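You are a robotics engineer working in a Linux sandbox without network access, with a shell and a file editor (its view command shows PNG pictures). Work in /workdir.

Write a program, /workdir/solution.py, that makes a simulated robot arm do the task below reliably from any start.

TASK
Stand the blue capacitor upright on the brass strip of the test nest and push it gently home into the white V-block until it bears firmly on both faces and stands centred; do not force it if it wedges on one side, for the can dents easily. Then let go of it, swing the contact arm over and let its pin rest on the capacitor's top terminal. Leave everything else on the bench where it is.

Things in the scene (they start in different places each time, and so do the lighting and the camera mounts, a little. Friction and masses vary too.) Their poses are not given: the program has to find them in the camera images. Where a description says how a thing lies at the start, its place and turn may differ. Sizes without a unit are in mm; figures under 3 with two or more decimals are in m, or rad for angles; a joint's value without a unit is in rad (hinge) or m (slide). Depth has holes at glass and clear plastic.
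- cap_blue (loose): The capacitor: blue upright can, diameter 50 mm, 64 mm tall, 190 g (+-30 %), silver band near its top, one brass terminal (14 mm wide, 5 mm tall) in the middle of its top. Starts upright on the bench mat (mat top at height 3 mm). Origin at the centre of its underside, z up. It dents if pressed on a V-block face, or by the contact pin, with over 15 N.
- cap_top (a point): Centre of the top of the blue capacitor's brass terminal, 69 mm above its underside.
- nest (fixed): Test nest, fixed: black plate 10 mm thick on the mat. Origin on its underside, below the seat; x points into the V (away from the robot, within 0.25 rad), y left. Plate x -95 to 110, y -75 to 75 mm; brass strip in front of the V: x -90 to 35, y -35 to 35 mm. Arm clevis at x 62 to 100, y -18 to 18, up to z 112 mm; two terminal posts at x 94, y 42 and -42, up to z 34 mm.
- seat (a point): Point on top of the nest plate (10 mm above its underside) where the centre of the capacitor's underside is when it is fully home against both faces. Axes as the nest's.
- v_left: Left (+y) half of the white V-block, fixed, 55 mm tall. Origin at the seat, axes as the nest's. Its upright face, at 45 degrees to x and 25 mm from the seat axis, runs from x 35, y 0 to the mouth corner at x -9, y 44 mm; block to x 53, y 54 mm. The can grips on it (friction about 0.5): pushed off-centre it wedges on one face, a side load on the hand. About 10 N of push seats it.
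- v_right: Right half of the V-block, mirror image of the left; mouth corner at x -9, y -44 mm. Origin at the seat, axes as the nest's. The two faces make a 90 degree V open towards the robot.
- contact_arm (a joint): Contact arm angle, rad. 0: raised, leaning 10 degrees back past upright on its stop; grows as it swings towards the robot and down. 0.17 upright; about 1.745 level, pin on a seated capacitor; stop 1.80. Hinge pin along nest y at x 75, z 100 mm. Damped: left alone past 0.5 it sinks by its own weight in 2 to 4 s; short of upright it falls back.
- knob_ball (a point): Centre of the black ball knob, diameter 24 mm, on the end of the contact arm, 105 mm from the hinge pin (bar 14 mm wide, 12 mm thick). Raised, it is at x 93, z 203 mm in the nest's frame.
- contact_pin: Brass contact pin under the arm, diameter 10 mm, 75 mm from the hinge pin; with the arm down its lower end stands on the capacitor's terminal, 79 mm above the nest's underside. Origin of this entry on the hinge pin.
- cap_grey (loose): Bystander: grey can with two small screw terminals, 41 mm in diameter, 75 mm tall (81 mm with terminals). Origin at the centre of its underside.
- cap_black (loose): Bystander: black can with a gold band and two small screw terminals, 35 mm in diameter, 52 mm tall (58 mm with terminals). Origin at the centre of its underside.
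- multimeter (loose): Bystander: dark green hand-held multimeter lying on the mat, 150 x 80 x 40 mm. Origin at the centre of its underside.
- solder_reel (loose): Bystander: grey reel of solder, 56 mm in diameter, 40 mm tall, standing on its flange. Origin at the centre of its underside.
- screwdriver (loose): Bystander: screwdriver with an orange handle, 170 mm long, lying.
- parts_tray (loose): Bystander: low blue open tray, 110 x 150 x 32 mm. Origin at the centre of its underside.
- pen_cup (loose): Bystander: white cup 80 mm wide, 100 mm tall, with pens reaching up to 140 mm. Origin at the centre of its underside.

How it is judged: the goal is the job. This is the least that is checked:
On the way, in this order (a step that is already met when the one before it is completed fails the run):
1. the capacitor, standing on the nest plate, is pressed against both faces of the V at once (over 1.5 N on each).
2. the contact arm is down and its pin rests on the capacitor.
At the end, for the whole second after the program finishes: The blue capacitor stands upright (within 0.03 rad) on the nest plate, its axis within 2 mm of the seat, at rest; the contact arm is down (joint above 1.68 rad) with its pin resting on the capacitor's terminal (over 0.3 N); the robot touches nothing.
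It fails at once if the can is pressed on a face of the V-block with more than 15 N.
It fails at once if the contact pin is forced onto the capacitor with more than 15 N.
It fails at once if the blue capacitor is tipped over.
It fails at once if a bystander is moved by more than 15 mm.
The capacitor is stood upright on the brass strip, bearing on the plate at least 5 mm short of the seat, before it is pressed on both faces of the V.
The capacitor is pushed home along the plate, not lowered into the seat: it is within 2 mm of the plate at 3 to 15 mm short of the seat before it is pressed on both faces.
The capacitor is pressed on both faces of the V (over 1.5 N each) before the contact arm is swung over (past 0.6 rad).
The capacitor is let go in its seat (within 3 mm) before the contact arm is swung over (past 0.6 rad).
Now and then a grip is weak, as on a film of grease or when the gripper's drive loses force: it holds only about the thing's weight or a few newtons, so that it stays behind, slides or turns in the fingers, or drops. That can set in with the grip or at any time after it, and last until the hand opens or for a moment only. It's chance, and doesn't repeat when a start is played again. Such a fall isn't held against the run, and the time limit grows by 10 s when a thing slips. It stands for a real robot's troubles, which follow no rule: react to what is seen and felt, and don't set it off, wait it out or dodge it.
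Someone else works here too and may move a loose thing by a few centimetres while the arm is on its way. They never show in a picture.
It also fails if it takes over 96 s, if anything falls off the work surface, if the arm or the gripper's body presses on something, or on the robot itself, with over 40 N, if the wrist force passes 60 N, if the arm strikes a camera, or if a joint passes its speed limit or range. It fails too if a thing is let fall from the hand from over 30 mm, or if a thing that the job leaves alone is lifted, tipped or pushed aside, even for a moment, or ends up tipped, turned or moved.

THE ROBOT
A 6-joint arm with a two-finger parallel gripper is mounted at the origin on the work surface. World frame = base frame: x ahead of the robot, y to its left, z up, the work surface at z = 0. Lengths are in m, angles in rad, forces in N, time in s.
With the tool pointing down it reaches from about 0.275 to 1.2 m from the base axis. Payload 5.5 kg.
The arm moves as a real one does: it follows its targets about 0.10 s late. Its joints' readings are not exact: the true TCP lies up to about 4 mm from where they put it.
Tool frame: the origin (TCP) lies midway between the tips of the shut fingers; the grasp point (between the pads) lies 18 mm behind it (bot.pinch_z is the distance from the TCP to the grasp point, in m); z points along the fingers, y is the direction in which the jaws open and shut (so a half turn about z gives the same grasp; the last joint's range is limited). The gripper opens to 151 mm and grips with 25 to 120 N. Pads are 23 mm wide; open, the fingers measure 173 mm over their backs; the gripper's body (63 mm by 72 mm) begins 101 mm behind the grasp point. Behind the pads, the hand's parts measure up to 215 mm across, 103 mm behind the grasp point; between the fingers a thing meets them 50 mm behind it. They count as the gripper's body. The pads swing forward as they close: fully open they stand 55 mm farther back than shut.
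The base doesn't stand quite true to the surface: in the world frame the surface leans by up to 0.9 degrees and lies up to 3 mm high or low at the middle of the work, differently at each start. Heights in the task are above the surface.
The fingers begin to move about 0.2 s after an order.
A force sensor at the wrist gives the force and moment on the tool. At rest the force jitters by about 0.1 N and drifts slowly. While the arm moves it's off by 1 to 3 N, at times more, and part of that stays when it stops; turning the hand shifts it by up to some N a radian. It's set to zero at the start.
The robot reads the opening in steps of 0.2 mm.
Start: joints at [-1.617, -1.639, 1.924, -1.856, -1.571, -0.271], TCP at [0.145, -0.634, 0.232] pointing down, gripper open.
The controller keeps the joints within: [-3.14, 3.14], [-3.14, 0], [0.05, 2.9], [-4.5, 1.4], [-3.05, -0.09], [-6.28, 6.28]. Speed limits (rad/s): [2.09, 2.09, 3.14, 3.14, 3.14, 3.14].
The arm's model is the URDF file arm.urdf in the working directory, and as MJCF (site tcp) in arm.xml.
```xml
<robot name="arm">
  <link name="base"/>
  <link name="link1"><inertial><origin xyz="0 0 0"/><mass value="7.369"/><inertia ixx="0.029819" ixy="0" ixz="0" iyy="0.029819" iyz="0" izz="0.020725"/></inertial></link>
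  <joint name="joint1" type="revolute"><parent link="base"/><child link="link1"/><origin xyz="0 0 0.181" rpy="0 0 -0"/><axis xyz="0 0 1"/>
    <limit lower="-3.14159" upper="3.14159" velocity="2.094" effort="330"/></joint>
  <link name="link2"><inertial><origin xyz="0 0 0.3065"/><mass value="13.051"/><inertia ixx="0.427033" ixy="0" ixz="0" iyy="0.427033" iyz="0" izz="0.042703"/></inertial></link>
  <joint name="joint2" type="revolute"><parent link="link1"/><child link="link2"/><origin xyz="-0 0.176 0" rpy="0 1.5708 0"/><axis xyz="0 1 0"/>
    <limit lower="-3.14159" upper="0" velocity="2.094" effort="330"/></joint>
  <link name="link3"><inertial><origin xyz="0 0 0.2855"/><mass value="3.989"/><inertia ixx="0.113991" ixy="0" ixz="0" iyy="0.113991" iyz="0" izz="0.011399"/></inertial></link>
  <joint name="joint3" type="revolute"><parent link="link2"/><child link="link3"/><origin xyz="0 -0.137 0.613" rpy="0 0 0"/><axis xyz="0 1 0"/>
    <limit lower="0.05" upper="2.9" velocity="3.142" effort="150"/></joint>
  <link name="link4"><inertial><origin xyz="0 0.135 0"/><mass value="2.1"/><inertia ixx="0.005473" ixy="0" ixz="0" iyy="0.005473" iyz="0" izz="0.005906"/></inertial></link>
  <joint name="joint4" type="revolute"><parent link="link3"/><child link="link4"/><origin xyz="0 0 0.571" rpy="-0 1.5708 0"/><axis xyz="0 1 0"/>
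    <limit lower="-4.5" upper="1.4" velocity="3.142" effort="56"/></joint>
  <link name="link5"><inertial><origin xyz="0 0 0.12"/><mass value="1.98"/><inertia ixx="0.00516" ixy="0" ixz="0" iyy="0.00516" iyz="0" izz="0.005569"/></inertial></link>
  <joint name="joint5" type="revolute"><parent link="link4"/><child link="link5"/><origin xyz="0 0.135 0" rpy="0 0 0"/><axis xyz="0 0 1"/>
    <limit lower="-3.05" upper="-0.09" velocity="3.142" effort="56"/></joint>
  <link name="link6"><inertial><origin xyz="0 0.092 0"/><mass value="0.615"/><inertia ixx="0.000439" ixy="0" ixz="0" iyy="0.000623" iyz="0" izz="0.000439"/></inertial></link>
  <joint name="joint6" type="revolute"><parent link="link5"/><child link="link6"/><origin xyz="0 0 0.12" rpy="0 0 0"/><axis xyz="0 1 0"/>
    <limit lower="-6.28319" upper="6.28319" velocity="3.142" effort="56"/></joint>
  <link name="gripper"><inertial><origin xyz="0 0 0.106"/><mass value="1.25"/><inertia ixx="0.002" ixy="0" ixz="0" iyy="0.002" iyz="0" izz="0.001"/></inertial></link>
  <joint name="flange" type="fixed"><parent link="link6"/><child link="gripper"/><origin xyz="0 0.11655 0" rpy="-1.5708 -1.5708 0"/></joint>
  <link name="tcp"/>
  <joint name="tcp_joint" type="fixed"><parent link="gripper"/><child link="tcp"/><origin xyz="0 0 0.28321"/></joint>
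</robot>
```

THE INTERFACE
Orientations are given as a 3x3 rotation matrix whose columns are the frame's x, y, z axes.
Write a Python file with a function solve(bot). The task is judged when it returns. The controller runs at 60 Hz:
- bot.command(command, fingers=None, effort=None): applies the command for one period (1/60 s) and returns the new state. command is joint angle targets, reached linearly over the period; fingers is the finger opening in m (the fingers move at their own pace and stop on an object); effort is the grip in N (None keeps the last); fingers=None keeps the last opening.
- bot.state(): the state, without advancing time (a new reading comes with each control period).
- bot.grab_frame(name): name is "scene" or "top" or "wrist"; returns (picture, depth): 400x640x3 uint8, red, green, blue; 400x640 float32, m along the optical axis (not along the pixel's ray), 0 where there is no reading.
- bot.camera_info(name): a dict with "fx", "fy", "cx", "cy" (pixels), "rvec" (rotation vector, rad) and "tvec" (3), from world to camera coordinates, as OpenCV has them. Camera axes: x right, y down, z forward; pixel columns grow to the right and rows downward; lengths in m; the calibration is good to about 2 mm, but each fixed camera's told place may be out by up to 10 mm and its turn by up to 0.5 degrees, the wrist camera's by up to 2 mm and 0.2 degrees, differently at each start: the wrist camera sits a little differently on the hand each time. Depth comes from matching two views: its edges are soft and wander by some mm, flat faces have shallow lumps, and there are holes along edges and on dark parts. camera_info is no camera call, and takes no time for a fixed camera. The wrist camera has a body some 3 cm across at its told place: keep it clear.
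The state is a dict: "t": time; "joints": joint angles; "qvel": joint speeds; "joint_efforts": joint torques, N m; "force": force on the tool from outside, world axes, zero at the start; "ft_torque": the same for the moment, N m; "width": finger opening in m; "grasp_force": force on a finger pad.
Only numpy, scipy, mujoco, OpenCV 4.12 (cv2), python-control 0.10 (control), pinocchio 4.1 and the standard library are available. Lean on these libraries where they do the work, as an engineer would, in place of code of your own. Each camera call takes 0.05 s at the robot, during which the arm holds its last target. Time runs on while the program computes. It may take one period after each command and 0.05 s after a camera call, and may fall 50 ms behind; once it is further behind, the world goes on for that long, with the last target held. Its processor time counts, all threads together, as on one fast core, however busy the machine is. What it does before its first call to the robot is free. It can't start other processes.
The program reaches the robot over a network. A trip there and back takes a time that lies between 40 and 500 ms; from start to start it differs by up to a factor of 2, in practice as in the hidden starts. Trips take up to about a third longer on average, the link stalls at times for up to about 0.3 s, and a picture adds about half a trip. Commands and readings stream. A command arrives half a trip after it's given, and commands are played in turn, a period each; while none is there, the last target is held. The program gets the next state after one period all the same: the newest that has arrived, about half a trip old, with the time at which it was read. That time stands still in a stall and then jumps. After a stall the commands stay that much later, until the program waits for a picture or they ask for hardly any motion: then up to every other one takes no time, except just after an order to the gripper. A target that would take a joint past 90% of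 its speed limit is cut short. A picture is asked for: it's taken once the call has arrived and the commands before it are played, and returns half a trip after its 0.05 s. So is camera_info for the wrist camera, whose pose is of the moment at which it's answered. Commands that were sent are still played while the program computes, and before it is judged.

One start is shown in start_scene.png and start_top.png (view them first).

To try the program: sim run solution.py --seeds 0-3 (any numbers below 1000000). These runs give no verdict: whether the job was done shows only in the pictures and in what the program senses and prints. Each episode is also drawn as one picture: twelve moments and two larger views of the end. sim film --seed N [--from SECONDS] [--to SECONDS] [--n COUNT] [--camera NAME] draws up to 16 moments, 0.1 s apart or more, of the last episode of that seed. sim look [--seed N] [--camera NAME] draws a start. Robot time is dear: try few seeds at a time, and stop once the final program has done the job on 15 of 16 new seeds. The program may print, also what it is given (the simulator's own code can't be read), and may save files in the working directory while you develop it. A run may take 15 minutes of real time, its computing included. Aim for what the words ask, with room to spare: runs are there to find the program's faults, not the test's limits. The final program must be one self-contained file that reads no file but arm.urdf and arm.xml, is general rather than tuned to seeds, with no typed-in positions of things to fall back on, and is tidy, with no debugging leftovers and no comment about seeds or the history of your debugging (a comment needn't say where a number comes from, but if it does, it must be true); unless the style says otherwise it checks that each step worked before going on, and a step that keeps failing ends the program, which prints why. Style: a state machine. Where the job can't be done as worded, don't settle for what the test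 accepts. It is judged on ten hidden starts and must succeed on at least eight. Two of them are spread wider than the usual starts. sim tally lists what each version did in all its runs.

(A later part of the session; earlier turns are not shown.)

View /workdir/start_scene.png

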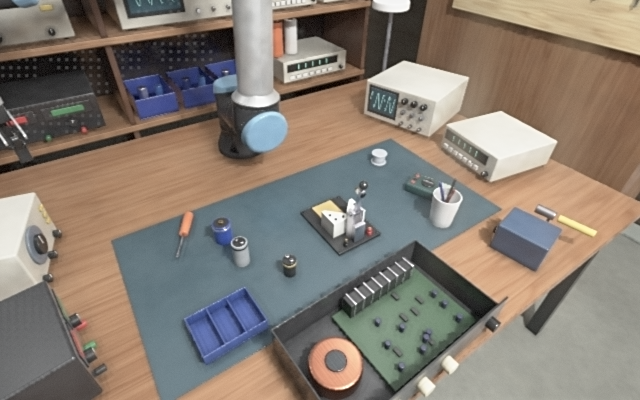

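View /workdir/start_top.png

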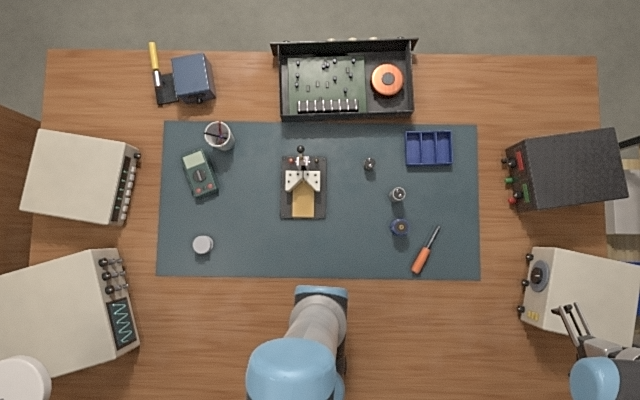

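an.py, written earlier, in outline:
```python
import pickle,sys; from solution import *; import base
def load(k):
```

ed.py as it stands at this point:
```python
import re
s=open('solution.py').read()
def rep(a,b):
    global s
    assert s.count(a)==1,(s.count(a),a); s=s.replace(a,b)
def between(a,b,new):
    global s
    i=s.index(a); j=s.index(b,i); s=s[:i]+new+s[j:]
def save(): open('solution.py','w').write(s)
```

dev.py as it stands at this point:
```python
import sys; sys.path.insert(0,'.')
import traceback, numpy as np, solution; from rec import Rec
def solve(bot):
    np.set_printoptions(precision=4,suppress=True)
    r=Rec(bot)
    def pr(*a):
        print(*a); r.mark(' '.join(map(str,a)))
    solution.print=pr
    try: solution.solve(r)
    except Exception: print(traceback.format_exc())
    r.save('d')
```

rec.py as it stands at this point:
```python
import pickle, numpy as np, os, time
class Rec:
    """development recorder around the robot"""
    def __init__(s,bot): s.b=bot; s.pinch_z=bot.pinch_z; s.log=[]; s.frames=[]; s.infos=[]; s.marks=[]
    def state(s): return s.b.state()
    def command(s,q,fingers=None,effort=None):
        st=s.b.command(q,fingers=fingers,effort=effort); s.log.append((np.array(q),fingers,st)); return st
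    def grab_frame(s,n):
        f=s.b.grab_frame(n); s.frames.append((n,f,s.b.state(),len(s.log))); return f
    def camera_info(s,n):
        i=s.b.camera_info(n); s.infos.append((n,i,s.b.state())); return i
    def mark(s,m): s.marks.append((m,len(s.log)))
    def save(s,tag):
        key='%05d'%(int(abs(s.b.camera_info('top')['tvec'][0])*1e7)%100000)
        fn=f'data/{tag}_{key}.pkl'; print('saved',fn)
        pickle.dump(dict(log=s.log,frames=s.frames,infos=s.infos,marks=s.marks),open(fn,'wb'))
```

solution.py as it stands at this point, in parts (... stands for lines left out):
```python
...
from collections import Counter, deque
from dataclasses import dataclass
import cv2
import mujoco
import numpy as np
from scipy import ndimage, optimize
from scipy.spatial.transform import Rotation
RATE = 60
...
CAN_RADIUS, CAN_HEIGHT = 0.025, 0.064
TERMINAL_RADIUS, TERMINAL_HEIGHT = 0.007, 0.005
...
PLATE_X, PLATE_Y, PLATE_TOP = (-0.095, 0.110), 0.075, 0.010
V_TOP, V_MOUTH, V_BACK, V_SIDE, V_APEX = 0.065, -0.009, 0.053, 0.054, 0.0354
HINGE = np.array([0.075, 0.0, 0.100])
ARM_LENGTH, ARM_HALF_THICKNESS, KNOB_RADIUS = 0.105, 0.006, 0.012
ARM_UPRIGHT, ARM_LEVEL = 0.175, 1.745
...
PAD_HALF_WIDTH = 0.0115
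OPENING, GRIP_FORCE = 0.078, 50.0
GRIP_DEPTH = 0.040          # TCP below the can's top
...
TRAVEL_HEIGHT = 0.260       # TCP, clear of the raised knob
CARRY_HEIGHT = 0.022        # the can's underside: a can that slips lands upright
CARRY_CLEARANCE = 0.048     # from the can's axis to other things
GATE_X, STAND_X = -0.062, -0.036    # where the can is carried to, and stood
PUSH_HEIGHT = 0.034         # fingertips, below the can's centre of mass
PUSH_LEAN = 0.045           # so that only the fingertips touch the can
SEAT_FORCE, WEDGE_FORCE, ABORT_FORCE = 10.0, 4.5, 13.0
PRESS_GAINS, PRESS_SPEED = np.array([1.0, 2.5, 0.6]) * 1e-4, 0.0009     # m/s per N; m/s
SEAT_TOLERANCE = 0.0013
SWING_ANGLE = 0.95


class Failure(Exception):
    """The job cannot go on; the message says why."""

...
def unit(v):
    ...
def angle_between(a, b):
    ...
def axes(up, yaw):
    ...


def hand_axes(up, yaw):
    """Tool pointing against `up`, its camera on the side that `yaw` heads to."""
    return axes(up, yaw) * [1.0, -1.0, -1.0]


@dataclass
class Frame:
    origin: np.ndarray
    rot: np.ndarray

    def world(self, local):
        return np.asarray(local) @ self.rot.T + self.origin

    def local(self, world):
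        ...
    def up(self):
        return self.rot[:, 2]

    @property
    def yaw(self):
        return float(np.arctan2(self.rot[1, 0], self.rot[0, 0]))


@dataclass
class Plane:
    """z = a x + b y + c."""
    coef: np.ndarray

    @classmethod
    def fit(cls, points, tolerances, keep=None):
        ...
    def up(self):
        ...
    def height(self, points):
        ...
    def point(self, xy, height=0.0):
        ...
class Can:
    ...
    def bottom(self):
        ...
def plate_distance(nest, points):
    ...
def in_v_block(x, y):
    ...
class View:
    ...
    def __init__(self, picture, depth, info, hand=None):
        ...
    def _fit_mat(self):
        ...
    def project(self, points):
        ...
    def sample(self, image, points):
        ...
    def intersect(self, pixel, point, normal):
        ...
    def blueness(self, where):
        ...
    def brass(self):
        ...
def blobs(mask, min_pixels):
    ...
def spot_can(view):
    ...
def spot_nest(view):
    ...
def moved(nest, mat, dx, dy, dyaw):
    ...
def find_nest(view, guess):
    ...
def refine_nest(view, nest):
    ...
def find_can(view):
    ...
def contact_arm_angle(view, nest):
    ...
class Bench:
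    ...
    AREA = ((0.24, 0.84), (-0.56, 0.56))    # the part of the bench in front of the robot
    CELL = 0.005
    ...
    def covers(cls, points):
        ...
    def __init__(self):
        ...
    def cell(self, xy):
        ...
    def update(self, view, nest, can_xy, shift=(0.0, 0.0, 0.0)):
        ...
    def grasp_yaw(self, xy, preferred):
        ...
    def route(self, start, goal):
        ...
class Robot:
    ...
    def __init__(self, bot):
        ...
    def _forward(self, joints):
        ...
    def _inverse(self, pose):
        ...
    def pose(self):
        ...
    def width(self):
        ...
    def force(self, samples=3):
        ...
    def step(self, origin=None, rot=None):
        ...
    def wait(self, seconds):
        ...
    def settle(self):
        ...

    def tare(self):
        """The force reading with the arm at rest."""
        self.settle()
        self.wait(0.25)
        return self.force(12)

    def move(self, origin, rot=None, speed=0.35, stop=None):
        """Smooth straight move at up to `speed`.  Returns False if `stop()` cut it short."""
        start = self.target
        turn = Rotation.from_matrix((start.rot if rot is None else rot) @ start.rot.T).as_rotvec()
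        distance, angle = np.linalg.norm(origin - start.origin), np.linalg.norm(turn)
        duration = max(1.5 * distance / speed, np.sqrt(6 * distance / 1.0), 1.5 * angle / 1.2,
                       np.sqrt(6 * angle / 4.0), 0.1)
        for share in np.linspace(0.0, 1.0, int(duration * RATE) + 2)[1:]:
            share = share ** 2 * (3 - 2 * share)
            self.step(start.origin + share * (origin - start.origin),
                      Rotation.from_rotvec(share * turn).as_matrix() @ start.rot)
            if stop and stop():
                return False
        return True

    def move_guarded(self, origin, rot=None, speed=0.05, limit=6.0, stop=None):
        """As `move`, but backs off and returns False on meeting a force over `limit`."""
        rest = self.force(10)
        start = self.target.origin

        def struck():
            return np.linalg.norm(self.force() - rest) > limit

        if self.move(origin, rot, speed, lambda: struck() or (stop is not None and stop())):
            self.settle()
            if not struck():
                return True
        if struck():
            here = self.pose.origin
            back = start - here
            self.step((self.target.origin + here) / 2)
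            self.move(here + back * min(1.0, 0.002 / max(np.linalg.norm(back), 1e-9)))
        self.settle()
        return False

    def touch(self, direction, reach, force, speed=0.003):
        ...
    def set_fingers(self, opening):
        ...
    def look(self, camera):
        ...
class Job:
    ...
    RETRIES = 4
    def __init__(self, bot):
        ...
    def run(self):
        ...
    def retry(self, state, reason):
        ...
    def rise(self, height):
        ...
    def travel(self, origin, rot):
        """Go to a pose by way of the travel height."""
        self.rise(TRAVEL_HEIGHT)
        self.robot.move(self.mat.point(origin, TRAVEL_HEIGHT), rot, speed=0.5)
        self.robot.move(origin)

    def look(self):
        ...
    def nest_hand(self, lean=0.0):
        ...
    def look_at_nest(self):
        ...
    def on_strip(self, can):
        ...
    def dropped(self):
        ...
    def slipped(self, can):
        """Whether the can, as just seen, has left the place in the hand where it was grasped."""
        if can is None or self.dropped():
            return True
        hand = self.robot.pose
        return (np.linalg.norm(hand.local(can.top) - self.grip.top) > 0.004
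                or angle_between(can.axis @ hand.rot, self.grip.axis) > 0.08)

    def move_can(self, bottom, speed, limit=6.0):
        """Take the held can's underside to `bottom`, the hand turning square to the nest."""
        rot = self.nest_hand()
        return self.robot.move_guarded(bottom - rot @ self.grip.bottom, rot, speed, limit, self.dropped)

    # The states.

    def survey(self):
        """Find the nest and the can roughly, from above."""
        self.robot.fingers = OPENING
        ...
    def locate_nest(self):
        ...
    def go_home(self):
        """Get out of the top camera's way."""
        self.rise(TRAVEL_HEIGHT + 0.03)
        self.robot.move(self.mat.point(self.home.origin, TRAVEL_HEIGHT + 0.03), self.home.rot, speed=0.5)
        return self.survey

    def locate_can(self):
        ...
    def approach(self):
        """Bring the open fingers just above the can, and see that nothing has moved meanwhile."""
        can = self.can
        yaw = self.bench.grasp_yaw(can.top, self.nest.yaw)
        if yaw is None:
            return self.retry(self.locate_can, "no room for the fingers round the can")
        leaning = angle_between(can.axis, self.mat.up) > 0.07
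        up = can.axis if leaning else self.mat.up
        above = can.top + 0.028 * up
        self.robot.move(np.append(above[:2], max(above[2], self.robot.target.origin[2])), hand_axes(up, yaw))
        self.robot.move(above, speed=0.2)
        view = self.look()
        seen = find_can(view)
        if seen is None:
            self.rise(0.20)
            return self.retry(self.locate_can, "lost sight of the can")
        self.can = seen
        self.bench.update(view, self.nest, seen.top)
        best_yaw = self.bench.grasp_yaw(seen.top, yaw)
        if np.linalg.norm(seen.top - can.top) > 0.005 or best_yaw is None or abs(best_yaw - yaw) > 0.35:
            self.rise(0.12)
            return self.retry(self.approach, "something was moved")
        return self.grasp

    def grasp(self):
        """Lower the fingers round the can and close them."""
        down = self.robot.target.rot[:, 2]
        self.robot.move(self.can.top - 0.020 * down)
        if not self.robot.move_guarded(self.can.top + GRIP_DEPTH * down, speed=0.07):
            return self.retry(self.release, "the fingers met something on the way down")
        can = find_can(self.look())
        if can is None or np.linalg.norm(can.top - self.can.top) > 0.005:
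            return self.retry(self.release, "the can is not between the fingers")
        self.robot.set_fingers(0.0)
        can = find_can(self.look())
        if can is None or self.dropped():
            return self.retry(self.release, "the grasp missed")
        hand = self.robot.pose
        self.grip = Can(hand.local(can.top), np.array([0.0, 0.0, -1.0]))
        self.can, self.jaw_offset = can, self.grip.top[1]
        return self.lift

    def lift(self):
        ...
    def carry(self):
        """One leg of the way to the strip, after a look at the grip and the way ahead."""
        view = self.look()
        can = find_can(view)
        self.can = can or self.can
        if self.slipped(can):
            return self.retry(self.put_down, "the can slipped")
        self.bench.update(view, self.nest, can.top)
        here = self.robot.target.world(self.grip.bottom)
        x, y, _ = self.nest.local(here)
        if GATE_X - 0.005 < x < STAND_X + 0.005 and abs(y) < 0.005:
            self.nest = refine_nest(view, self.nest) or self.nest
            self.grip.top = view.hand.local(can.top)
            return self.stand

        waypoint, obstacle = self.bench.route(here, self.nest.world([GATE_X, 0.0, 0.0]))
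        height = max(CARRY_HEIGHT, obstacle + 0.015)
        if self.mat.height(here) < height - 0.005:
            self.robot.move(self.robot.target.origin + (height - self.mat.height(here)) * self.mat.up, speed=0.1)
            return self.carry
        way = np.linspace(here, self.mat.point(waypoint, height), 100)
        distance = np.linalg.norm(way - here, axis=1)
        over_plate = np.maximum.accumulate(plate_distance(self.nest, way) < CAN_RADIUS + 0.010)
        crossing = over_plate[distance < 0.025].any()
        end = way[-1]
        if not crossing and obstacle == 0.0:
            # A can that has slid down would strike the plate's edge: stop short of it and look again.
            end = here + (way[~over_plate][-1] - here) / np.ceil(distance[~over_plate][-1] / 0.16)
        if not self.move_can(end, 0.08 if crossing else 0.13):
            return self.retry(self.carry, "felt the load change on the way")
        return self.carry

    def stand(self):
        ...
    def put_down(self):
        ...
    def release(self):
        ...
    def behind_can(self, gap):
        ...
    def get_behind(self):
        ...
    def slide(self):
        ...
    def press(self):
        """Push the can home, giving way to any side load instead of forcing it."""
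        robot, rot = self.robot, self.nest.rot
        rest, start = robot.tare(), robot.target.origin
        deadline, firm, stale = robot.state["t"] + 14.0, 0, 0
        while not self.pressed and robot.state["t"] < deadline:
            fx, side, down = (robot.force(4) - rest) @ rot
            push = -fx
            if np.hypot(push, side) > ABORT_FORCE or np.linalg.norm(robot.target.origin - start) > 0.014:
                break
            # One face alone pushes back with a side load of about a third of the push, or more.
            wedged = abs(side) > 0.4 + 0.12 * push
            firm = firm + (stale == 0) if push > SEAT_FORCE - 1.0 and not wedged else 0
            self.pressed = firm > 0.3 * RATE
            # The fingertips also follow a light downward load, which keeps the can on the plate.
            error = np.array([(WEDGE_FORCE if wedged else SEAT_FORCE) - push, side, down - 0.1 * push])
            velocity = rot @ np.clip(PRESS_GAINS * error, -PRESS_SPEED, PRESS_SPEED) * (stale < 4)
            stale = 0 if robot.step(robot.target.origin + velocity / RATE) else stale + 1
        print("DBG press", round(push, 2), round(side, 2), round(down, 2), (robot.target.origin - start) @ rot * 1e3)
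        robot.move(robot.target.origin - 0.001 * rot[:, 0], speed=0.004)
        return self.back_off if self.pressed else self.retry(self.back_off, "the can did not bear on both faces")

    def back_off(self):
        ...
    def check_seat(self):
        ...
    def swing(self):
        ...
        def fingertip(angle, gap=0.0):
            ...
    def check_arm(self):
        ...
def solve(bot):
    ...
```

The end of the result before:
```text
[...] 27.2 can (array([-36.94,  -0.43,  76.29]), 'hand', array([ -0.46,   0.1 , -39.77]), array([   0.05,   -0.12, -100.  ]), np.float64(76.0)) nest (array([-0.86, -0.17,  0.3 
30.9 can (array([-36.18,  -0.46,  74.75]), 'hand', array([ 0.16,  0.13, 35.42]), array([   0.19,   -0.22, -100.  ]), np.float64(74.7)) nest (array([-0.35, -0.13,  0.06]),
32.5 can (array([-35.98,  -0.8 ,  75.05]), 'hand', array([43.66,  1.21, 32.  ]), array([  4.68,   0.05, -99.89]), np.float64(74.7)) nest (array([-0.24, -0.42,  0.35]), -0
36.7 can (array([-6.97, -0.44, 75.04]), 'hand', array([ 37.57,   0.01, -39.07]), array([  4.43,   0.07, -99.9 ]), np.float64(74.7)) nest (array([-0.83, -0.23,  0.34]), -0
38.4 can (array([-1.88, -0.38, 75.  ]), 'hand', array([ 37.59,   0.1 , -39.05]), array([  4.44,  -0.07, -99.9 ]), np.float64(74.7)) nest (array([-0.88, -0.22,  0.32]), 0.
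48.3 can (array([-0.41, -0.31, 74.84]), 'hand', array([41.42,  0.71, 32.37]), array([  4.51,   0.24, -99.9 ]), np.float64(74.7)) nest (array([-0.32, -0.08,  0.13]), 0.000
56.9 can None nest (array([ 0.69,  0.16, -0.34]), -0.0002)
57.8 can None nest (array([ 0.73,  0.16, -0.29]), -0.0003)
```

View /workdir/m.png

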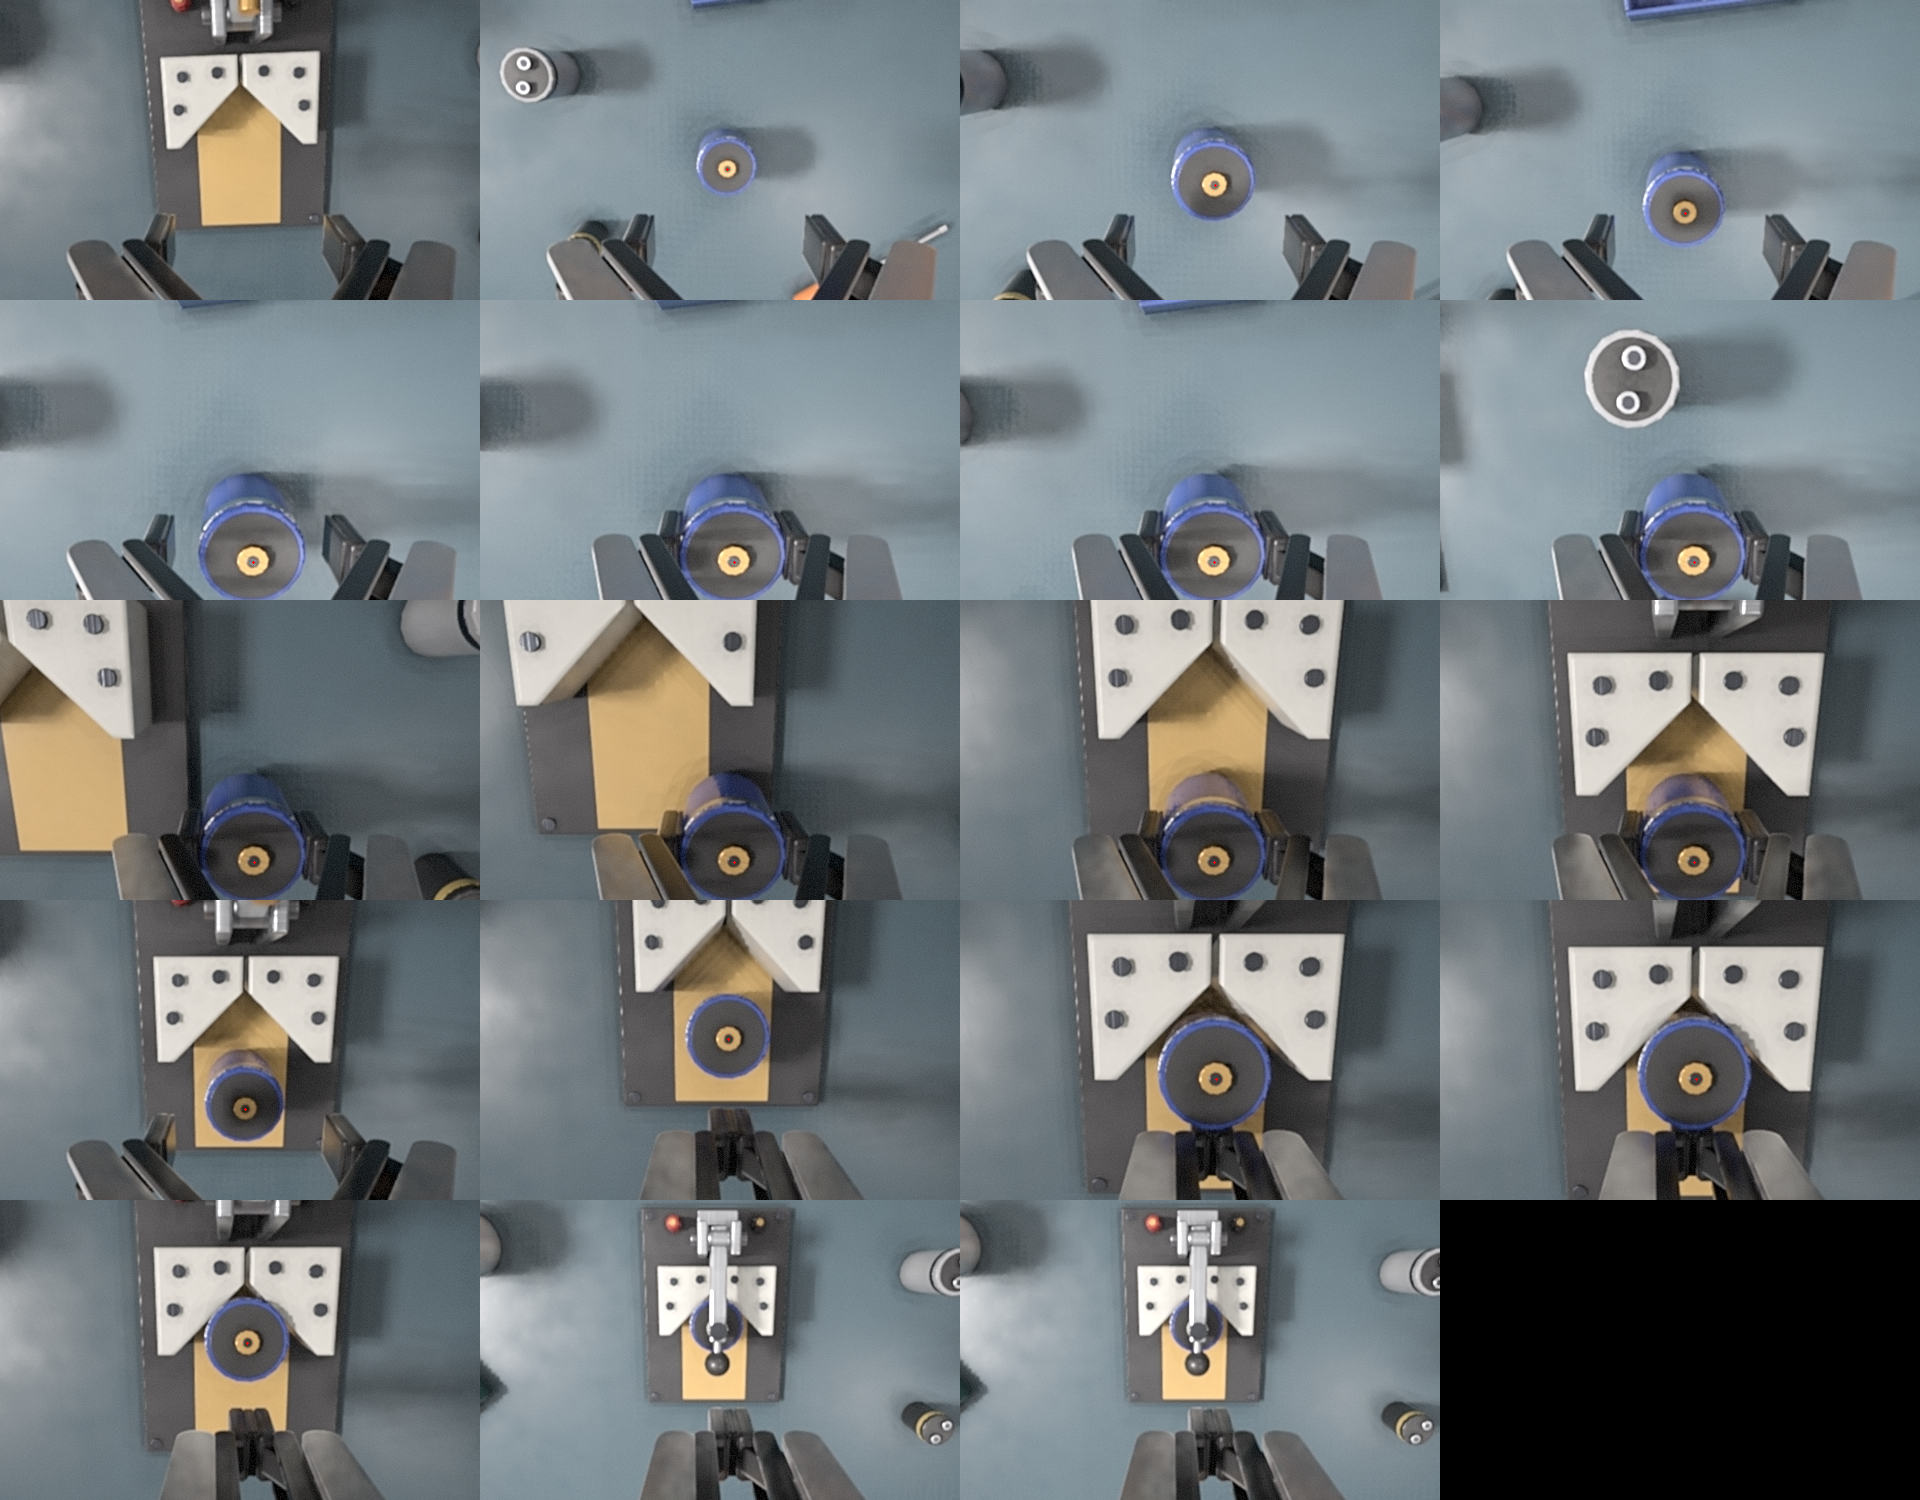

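```bash
cd /workdir; cat > an2.py <<'E'
from an import *; import glob
for fn in sorted(glob.glob('data/d_*.pkl')):
    o=pickle.load(open(fn,'rb')); L=o['log']; mk=o['marks']; out=[]
    for (m,k),(m2,k2) in zip(mk,mk[1:]):
        if ('carry' in m or 'stand' in m) and k2-k>40:
            F=np.array([l[2]['force'] for l in L[k-10:k2]]); T=np.array([l[2]['ft_torque'] for l in L[k-10:k2]])
            k0=min(f[3] for f in o['frames'] if f[3]>=k)-k if 'carry' in m else 0
            F0=F[k0:k0+10].mean(0); T0=T[k0:k0+10].mean(0)
            if k0+20>len(F): continue
            f=ndimage.uniform_filter1d(F[k0+10:]-F0,8,axis=0); t=ndimage.uniform_filter1d(T[k0+10:]-T0,4,axis=0)
            out.append('%.2f/%.2f'%(f[:,2].max(),np.linalg.norm(t,axis=1).max()))
    print(fn,out)
E
python an2.py
```

```text
data/d_17909.pkl ['0.34/0.11', '0.40/0.12', '0.06/0.15', '0.26/0.15', '0.55/0.16']
data/d_18866.pkl ['-0.02/0.16', '0.36/0.24', '0.42/0.33', '0.26/0.16', '0.35/0.19', '0.23/0.12']
data/d_31083.pkl ['-0.03/0.43', '0.56/0.24', '0.26/0.26', '0.59/0.16', '0.30/0.16', '0.31/0.12']
data/d_44730.pkl ['-0.07/0.40', '0.13/0.17', '0.16/0.12', '0.07/0.13']
data/d_92817.pkl ['-0.03/0.37', '0.32/0.16', '0.13/0.14', '0.24/0.13']
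```

```bash
cd /workdir; python - <<'E'
from ed import *
rep('''    def move_can(self, bottom, speed, limit=6.0):
        """Take the held can's underside to `bottom`, the hand turning square to the nest."""
        rot = self.nest_hand()
        return self.robot.move_guarded(bottom - rot @ self.grip.bottom, rot, speed, limit, self.dropped)
''','''    def move_can(self, bottom, speed):
        """Take the held can's underside to `bottom`, the hand turning square to the nest.

        Stops and returns False if the can strikes something or its weight leaves the hand.
        """
        rot, loaded = self.nest_hand(), self.robot.force(10)[2]
        return self.robot.move_guarded(bottom - rot @ self.grip.bottom, rot, speed, limit=5.0,
                                       stop=lambda: self.dropped() or self.robot.force(8)[2] > loaded + 1.0)
''')
rep('''        if self.slipped(can):
            return self.retry(self.put_down, "the can slipped")
        self.bench.update''','''        if self.slipped(can):
            if not self.hangs_over_edge(can):
                return self.retry(self.put_down, "the can slipped")
            self.grip.top = view.hand.local(can.top)
        self.bench.update''')
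rep('''    def move_can(self''','''    def hangs_over_edge(self, can):
        """Whether the can still hangs upright and clear, above the plate's edge, where it cannot be stood."""
        return (can is not None and not self.dropped() and angle_between(can.axis, self.mat.up) < 0.08
                and abs(plate_distance(self.nest, can.bottom)) < CAN_RADIUS
                and self.mat.height(can.bottom) > PLATE_TOP + 0.001)

    def move_can(self''')
rep("above = can.top + 0.028 * up","above = can.top + 0.015 * up")
rep("        self.robot.move(self.can.top - 0.020 * down)\n","        self.robot.move(self.can.top - 0.012 * down)\n")
between("            # The fingertips also follow","            stale = 0 if","""            # The fingertips also keep a light downward load, which holds the can on the plate.
            error = np.array([(WEDGE_FORCE if wedged else SEAT_FORCE) - push, side, down - 0.1 * push])
            velocity = np.clip(PRESS_GAINS * error, -PRESS_SPEED, PRESS_SPEED)
            velocity[2] += PRESS_SAG * velocity[0] * (push > 1.5)
            velocity = rot @ velocity if stale < 4 else np.zeros(3)
""")
rep("robot.move(robot.target.origin - 0.001 * rot[:, 0], speed=0.004)","robot.move(robot.target.origin - rot @ [0.0012, 0.0, 0.0012 * PRESS_SAG], speed=0.005)")
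rep("np.array([1.0, 2.5, 0.6]) * 1e-4, 0.0009     # m/s per N; m/s\n","np.array([1.6, 2.5, 0.7]) * 1e-4, 0.001     # m/s per N; m/s\nPRESS_SAG = 0.5             # the arm yields downwards by this much of what it yields backwards\n")
save()
E
sim run dev.py --seeds 6-11 | grep -v -e ' s  [a-z_]*$' -e drawn
```

```text
seed 6: ran (57.8 s, 0.1 s of it while the program computed)
  peaks (forces smoothed over 0.04 s; joint_speed as a share of its limit): {'wrist_N': 10.17, 'joint_speed': 0.71}
  printed:
    DBG slide -5.2 0.02
    DBG slide -0.98 -0.04
    DBG press 9.16 -0.06 1.08 [ 3.0664 -0.1613  0.93  ]
    DBG seat (array([-0.0825, -0.0476, 74.71  ]), 0.004219047923022926)
    DBG arm 55.4833 1.739223222054468
    DBG arm 56.3917 1.7392429354215257
    Done: the capacitor is seated and the pin rests on its terminal.
    saved data/d_15089.pkl
seed 7: ran (56.09 s, 0.19 s of it while the program computed)
  peaks (forces smoothed over 0.04 s; joint_speed as a share of its limit): {'wrist_N': 10.16, 'joint_speed': 0.62}
  printed:
    DBG slide -5.12 0.21
    DBG slide -1.07 0.14
    DBG press 9.47 0.01 1.11 [ 2.962  -0.3434  0.9538]
    DBG seat (array([-0.2774, -0.0228, 74.6403]), 0.001859089526866567)
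    DBG arm 53.775 1.743778713682685
    DBG arm 54.6583 1.7384614728782148
    Done: the capacitor is seated and the pin rests on its terminal.
    saved data/d_61065.pkl
seed 8: ran (56.71 s, 0.07 s of it while the program computed)
  peaks (forces smoothed over 0.04 s; joint_speed as a share of its limit): {'wrist_N': 11.64, 'joint_speed': 0.81}; upsets: ['cap_blue was moved 16 mm at 9.9 s']
  printed:
             something was moved
    DBG slide -5.45 -0.52
    DBG slide -1.21 -0.24
    DBG press 9.32 0.1 1.1 [3.3388 0.1284 0.9157]
    DBG seat (array([-0.0234,  0.0181, 74.3834]), 0.0018932856452300493)
    DBG arm 54.475 1.73849317319866
    DBG arm 55.2833 1.7393185117761465
    Done: the capacitor is seated and the pin rests on its terminal.
    saved data/d_03106.pkl
seed 9: ran (49.34 s, 0.05 s of it while the program computed)
  peaks (forces smoothed over 0.04 s; joint_speed as a share of its limit): {'wrist_N': 10.27, 'joint_speed': 0.55}; upsets: ['cap_blue was moved 22 mm at 8.3 s']
  printed:
             something was moved
    DBG slide -4.42 -0.26
    DBG slide -1.13 -0.21
    DBG press 9.38 -0.27 1.26 [ 3.0201 -0.2889  0.7623]
    DBG seat (array([-0.136 , -0.0996, 74.5126]), 0.0027289866482398477)
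    DBG arm 47.15 1.7439146077825385
    DBG arm 47.95 1.746207911601451
    Done: the capacitor is seated and the pin rests on its terminal.
    saved data/d_92782.pkl
seed 10: ran (59.58 s, 0.07 s of it while the program computed)
  peaks (forces smoothed over 0.04 s; joint_speed as a share of its limit): {'wrist_N': 10.47, 'joint_speed': 0.57}
  printed:
    DBG slide -6.0 0.25
    DBG slide -1.17 0.1
    DBG press 9.26 -0.06 1.01 [ 3.333  -0.1499  0.9643]
    DBG seat (array([-0.0286, -0.2414, 74.4907]), 0.0017203388274556707)
    DBG arm 57.1917 1.739508205397217
    DBG arm 58.125 1.7400970174655563
    Done: the capacitor is seated and the pin rests on its terminal.
    saved data/d_15714.pkl
seed 11: ran (54.92 s, 0.07 s of it while the program computed)
  peaks (forces smoothed over 0.04 s; joint_speed as a share of its limit): {'wrist_N': 11.3, 'joint_speed': 0.66}
  printed:
    DBG slide -6.55 -0.01
    DBG slide -1.0 -0.01
    DBG press 9.26 0.09 0.99 [3.1541 0.0558 0.9078]
    DBG seat (array([-0.0237, -0.0208, 74.5761]), 0.0035163802235041934)
    DBG arm 52.4583 1.7386853612805397
    DBG arm 53.475 1.7362576104367864
    Done: the capacitor is seated and the pin rests on its terminal.
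    saved data/d_30685.pkl
6 run
```

```bash
cd /workdir; python - <<'E'
from ed import *
between('    def move(self','    def move_guarded','''    def move(self, origin, rot=None, speed=0.35, stop=None, path=line):
        """Smooth move along `path` at up to `speed`.  Returns False if `stop()` cut it short."""
        start = self.target
        turn = Rotation.from_matrix((start.rot if rot is None else rot) @ start.rot.T).as_rotvec()
        corners = np.array([path(start.origin, origin, share) for share in np.linspace(0.0, 1.0, 9)])
        distance, angle = np.linalg.norm(np.diff(corners, axis=0), axis=1).sum(), np.linalg.norm(turn)
        sweep = abs(np.arctan2(origin[1], origin[0]) - np.arctan2(start.origin[1], start.origin[0]))
        duration = max(1.5 * distance / speed, np.sqrt(6 * distance / ACCELERATION),
                       1.5 * max(angle, sweep) / TURN_SPEED, np.sqrt(6 * angle / TURN_ACCELERATION), 0.1)
        for share in np.linspace(0.0, 1.0, int(duration * RATE) + 2)[1:]:
            share = share ** 2 * (3 - 2 * share)
            self.step(path(start.origin, origin, share), Rotation.from_rotvec(share * turn).as_matrix() @ start.rot)
            if stop and stop():
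                return False
        return True

''')
rep('''@dataclass
class Frame:''','''def line(start, end, share):
    return start + share * (end - start)


def arc(start, end, share):
    """A path that swings round the robot's base instead of cutting close by it."""
    ends = [np.array([np.hypot(x, y), np.arctan2(y, x), z]) for x, y, z in (start, end)]
    radius, azimuth, z = line(*ends, share)
    return np.array([radius * np.cos(azimuth), radius * np.sin(azimuth), z])


@dataclass
class Frame:''')
rep("RATE = 60\n","RATE = 60\nACCELERATION, TURN_SPEED, TURN_ACCELERATION = 1.0, 1.1, 4.0\n")
rep("self.robot.move(self.mat.point(origin, TRAVEL_HEIGHT), rot, speed=0.5)","self.robot.move(self.mat.point(origin, TRAVEL_HEIGHT), rot, speed=0.55, path=arc)")
rep("self.home.rot, speed=0.5)","self.home.rot,\n                        speed=0.55, path=arc)")
save()
E
cat > an3.py <<'E'
from an import *; import glob
for fn in sorted(glob.glob('data/d_*.pkl')):
    o,V=load(fn[7:12]); L=o['log']; mk=[(float(m.split()[0]),m.split()[2],k) for m,k in o['marks'] if ' s  ' in m]
    d=Counter()
    for a,b in zip(mk,mk[1:]): d[a[1]]+=b[0]-a[0]
    k0=[k for t,n,k in mk if n=='lift'][0]; k1=[k for t,n,k in mk if n=='release'][0]
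    v=V[0][1](); n=spot_nest(v); c=spot_can(v)
    P=v.points; r=np.hypot(P[...,0],P[...,1]); m=v.valid&(P[...,0]>.24)&(r<.75)&(P[...,1]<-.3)
    print(fn[7:12],'gf',round(min(l[2]['grasp_force'] for l in L[k0:k1])),n.origin[:2],round(n.yaw,2),c[:2],'hmax',np.percentile(v.height[m],99.9).round(2),' '.join('%s %.1f'%(k[:8],x) for k,x in d.items()))
E
python an3.py
cat > inj.py <<'E'
import sys; sys.path.insert(0,'.')
import traceback, numpy as np, solution, json; from rec import Rec
def solve(bot):
    np.set_printoptions(precision=4,suppress=True)
    key='%05d'%(int(abs(bot.camera_info('top')['tvec'][0])*1e7)%100000)
    mode,arg,width,dur=json.load(open('inj.json'))[key]
    r=Rec(bot); J={}; st={'n':None}
    def pr(*a):
        print(*a); r.mark(' '.join(map(str,a)))
    solution.print=pr
    init=solution.Job.__init__
    def i2(s,b): init(s,b); J['j']=s
    solution.Job.__init__=i2
    cmd=r.command
    def c2(q,fingers=None,effort=None):
        j=J['j']
        if st['n'] is None and j.grip is not None:
            d=solution.plate_distance(j.nest,j.robot.target.origin)
            if mode=='now' or d<arg: st['n']=0; pr('INJECT',mode,d,j.robot.state['t'])
        if st['n'] is not None:
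            st['n']+=1
            if fingers: st['n']=10**6
            if st['n']<dur*60: fingers=width
        return cmd(q,fingers=fingers,effort=effort)
    r.command=c2
    try: solution.solve(r)
    except Exception: print(traceback.format_exc())
    r.save('d')
E
echo '{"17909":["d",0.12,0.0505,99],"44730":["d",0.008,0.053,99],"92817":["now",0,0.0502,99],"31083":["d",0.022,0.0505,0.1]}' > inj.json
sim run inj.py --seeds 2-5 | grep -v DBG
```

```text
03106 gf 52 [0.42 0.27] 0.15 [ 0.51 -0.25] hmax 0.32 survey 0.8 locate_n 7.6 locate_c 1.1 approach 4.1 grasp 2.9 lift 0.5 carry 9.3 stand 2.5 put_down 1.4 release 1.6 get_behi 2.9 slide 3.7 press 6.0 back_off 0.9 check_se 0.6 swing 8.0
15089 gf 52 [0.43 0.17] -0.05 [ 0.51 -0.36] hmax 0.35 survey 0.8 locate_n 7.6 locate_c 1.4 approach 1.9 grasp 3.1 lift 0.5 carry 12.8 stand 0.9 put_down 1.4 release 1.6 get_behi 3.1 slide 4.2 press 5.7 back_off 1.0 check_se 0.8 swing 8.0
15714 gf 52 [0.59 0.16] -0.15 [ 0.45 -0.33] hmax 0.3 survey 0.8 locate_n 7.8 locate_c 1.5 approach 2.5 grasp 3.3 lift 0.5 carry 13.0 stand 1.1 put_down 1.5 release 1.6 get_behi 3.1 slide 4.3 press 5.6 back_off 1.0 check_se 0.9 swing 8.0
17909 gf 52 [0.62 0.07] -0.25 [ 0.51 -0.29] hmax 0.36 survey 0.8 locate_n 7.1 locate_c 1.6 approach 3.9 grasp 3.4 lift 0.5 carry 9.4 stand 1.1 put_down 1.6 release 1.7 get_behi 3.1 slide 4.5 press 8.0 back_off 0.9 check_se 0.8 swing 7.9
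18866 gf 52 [0.52 0.07] 0.25 [ 0.53 -0.27] hmax 0.15 survey 0.8 locate_n 6.9 locate_c 1.5 approach 1.8 grasp 4.5 lift 0.5 carry 9.7 stand 1.5 put_down 0.5 release 1.6 get_behi 3.0 slide 4.4 press 14.6 back_off 1.0 check_se 0.8 swing 7.9
30685 gf 11 [0.5  0.21] -0.2 [ 0.52 -0.07] hmax 0.15 survey 0.8 locate_n 7.3 locate_c 1.7 approach 1.9 grasp 3.3 lift 0.5 carry 9.0 stand 0.9 put_down 1.7 release 1.5 get_behi 3.2 slide 4.7 press 5.5 back_off 0.9 check_se 0.9 swing 8.0
31083 gf 52 [0.47 0.19] -0.15 [ 0.48 -0.2 ] hmax 0.15 survey 0.7 locate_n 7.3 locate_c 1.2 approach 1.7 grasp 3.1 lift 0.5 carry 9.5 stand 1.0 put_down 1.4 release 1.6 get_behi 2.9 slide 3.7 press 8.3 back_off 0.9 check_se 0.7 swing 7.8
44730 gf 52 [0.57 0.01] 0.0 [ 0.63 -0.21] hmax 0.36 survey 0.8 locate_n 6.4 locate_c 1.3 approach 2.0 grasp 3.3 lift 0.5 carry 6.8 stand 0.9 put_down 1.5 release 1.6 get_behi 3.0 slide 3.9 press 9.0 back_off 1.0 check_se 0.7 swing 7.8
61065 gf 52 [0.46 0.1 ] -0.1 [ 0.56 -0.28] hmax 0.36 survey 0.8 locate_n 7.0 locate_c 1.3 approach 2.7 grasp 3.2 lift 0.6 carry 11.4 stand 1.0 put_down 1.4 release 1.6 get_behi 3.0 slide 4.0 press 5.4 back_off 1.1 check_se 0.9 swing 7.8
92782 gf 52 [0.47 0.02] 0.15 [ 0.36 -0.23] hmax 0.35 survey 0.8 locate_n 6.3 locate_c 1.1 approach 3.7 grasp 2.9 lift 0.5 carry 6.5 stand 0.9 put_down 1.4 release 1.5 get_behi 2.8 slide 3.6 press 5.3 back_off 0.9 check_se 0.6 swing 7.9
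92817 gf 52 [0.55 0.05] -0.2 [ 0.54 -0.17] hmax 0.15 survey 0.8 locate_n 6.7 locate_c 1.4 approach 1.7 grasp 3.4 lift 0.5 carry 6.7 stand 1.0 put_down 1.5 release 1.6 get_behi 3.0 slide 3.9 press 8.6 back_off 1.0 check_se 0.8 swing 7.8
seed 2: ran (48.64 s, 0.07 s of it while the program computed)
  peaks (forces smoothed over 0.04 s; joint_speed as a share of its limit): {'wrist_N': 9.54, 'joint_speed': 0.41}; upsets: ['cap_blue was moved 19 mm at 9.3 s']
  printed:
      0.0 s  survey
      0.8 s  locate_nest
      7.9 s  locate_can
      8.7 s  approach
             something was moved
     11.2 s  approach
     12.8 s  grasp
     15.9 s  lift
     16.5 s  carry
     19.4 s  carry
    INJECT d 0.11852876425037585 20.5083
             felt the load change on the way
     21.4 s  carry
             the can slipped
     21.8 s  put_down
             felt nothing under the can
     26.9 s  put_down
             felt nothing under the can
     31.9 s  put_down
             felt nothing under the can
     36.9 s  put_down
             felt nothing under the can
     42.1 s  put_down
    Stopped: felt nothing under the can, 5 times.
    saved data/d_17909.pkl
seed 3: ran (58.09 s, 0.13 s of it while the program computed)
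  peaks (forces smoothed over 0.04 s; joint_speed as a share of its limit): {'wrist_N': 10.97, 'joint_speed': 0.42}; upsets: ['cap_blue was moved 25 mm at 2.4 s']
  printed:
      0.0 s  survey
      0.8 s  locate_nest
      7.2 s  locate_can
      7.9 s  approach
      9.9 s  grasp
     13.0 s  lift
     13.5 s  carry
     16.0 s  carry
    INJECT d 0.007501707729926754 17.075
             felt the load change on the way
     17.9 s  carry
             the can slipped
     18.3 s  put_down
     18.6 s  release
     20.1 s  locate_can
     20.7 s  approach
     22.1 s  grasp
     25.1 s  lift
     25.4 s  carry
     27.6 s  carry
     28.0 s  stand
     28.9 s  put_down
     30.4 s  release
     32.0 s  locate_can
     32.6 s  get_behind
     35.6 s  slide
     39.7 s  press
     45.7 s  back_off
     46.7 s  check_seat
     47.4 s  swing
     55.2 s  check_arm
    Done: the capacitor is seated and the pin rests on its terminal.
    saved data/d_44730.pkl
seed 4: ran (74.27 s, 0.07 s of it while the program computed)
  peaks (forces smoothed over 0.04 s; joint_speed as a share of its limit): {'wrist_N': 10.03, 'joint_speed': 0.42}
  printed:
      0.0 s  survey
      0.8 s  locate_nest
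      7.5 s  locate_can
      8.2 s  approach
     10.0 s  grasp
     13.1 s  lift
    INJECT now 0.14204975212017473 13.1083
     13.7 s  carry
             the can slipped
     14.4 s  put_down
             felt nothing under the can
     19.4 s  put_down
             felt nothing under the can
     24.4 s  put_down
             felt nothing under the can
     29.3 s  put_down
     29.8 s  release
     31.3 s  locate_can
     31.9 s  approach
     33.1 s  grasp
     36.4 s  lift
     36.9 s  carry
     39.5 s  carry
     41.3 s  carry
     43.6 s  carry
     44.1 s  stand
     45.1 s  put_down
     46.6 s  release
     48.3 s  locate_can
     48.9 s  get_behind
     51.9 s  slide
     55.8 s  press
     61.5 s  back_off
     62.5 s  check_seat
     63.3 s  swing
     71.1 s  check_arm
    Done: the capacitor is seated and the pin rests on its terminal.
    saved data/d_92817.pkl
seed 5: ran (64.0 s, 0.18 s of it while the program computed)
  peaks (forces smoothed over 0.04 s; joint_speed as a share of its limit): {'wrist_N': 10.49, 'joint_speed': 0.46}
  printed:
      0.0 s  survey
      0.7 s  locate_nest
      8.1 s  locate_can
      8.8 s  approach
     10.6 s  grasp
     13.4 s  lift
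     14.0 s  carry
     16.6 s  carry
     18.2 s  carry
     19.8 s  carry
    INJECT d 0.021528320617951083 20.425
             felt the load change on the way
     21.7 s  carry
             the can slipped
     22.0 s  put_down
     22.4 s  release
     23.9 s  locate_can
     24.5 s  approach
     27.3 s  grasp
     30.2 s  lift
     30.9 s  carry
     33.5 s  carry
     34.7 s  carry
     35.1 s  stand
     36.0 s  put_down
     37.5 s  release
     39.2 s  locate_can
     39.8 s  get_behind
     42.7 s  slide
     46.2 s  press
     51.5 s  back_off
     52.4 s  check_seat
     53.1 s  swing
     61.1 s  check_arm
    Done: the capacitor is seated and the pin rests on its terminal.
    saved data/d_31083.pkl
seed 2 drawn, picture: /workdir/pics/film_18_2.png
seed 3 drawn, picture: /workdir/pics/film_18_3.png
seed 4 drawn, picture: /workdir/pics/film_18_4.png
seed 5 drawn, picture: /workdir/pics/film_18_5.png
4 run
```

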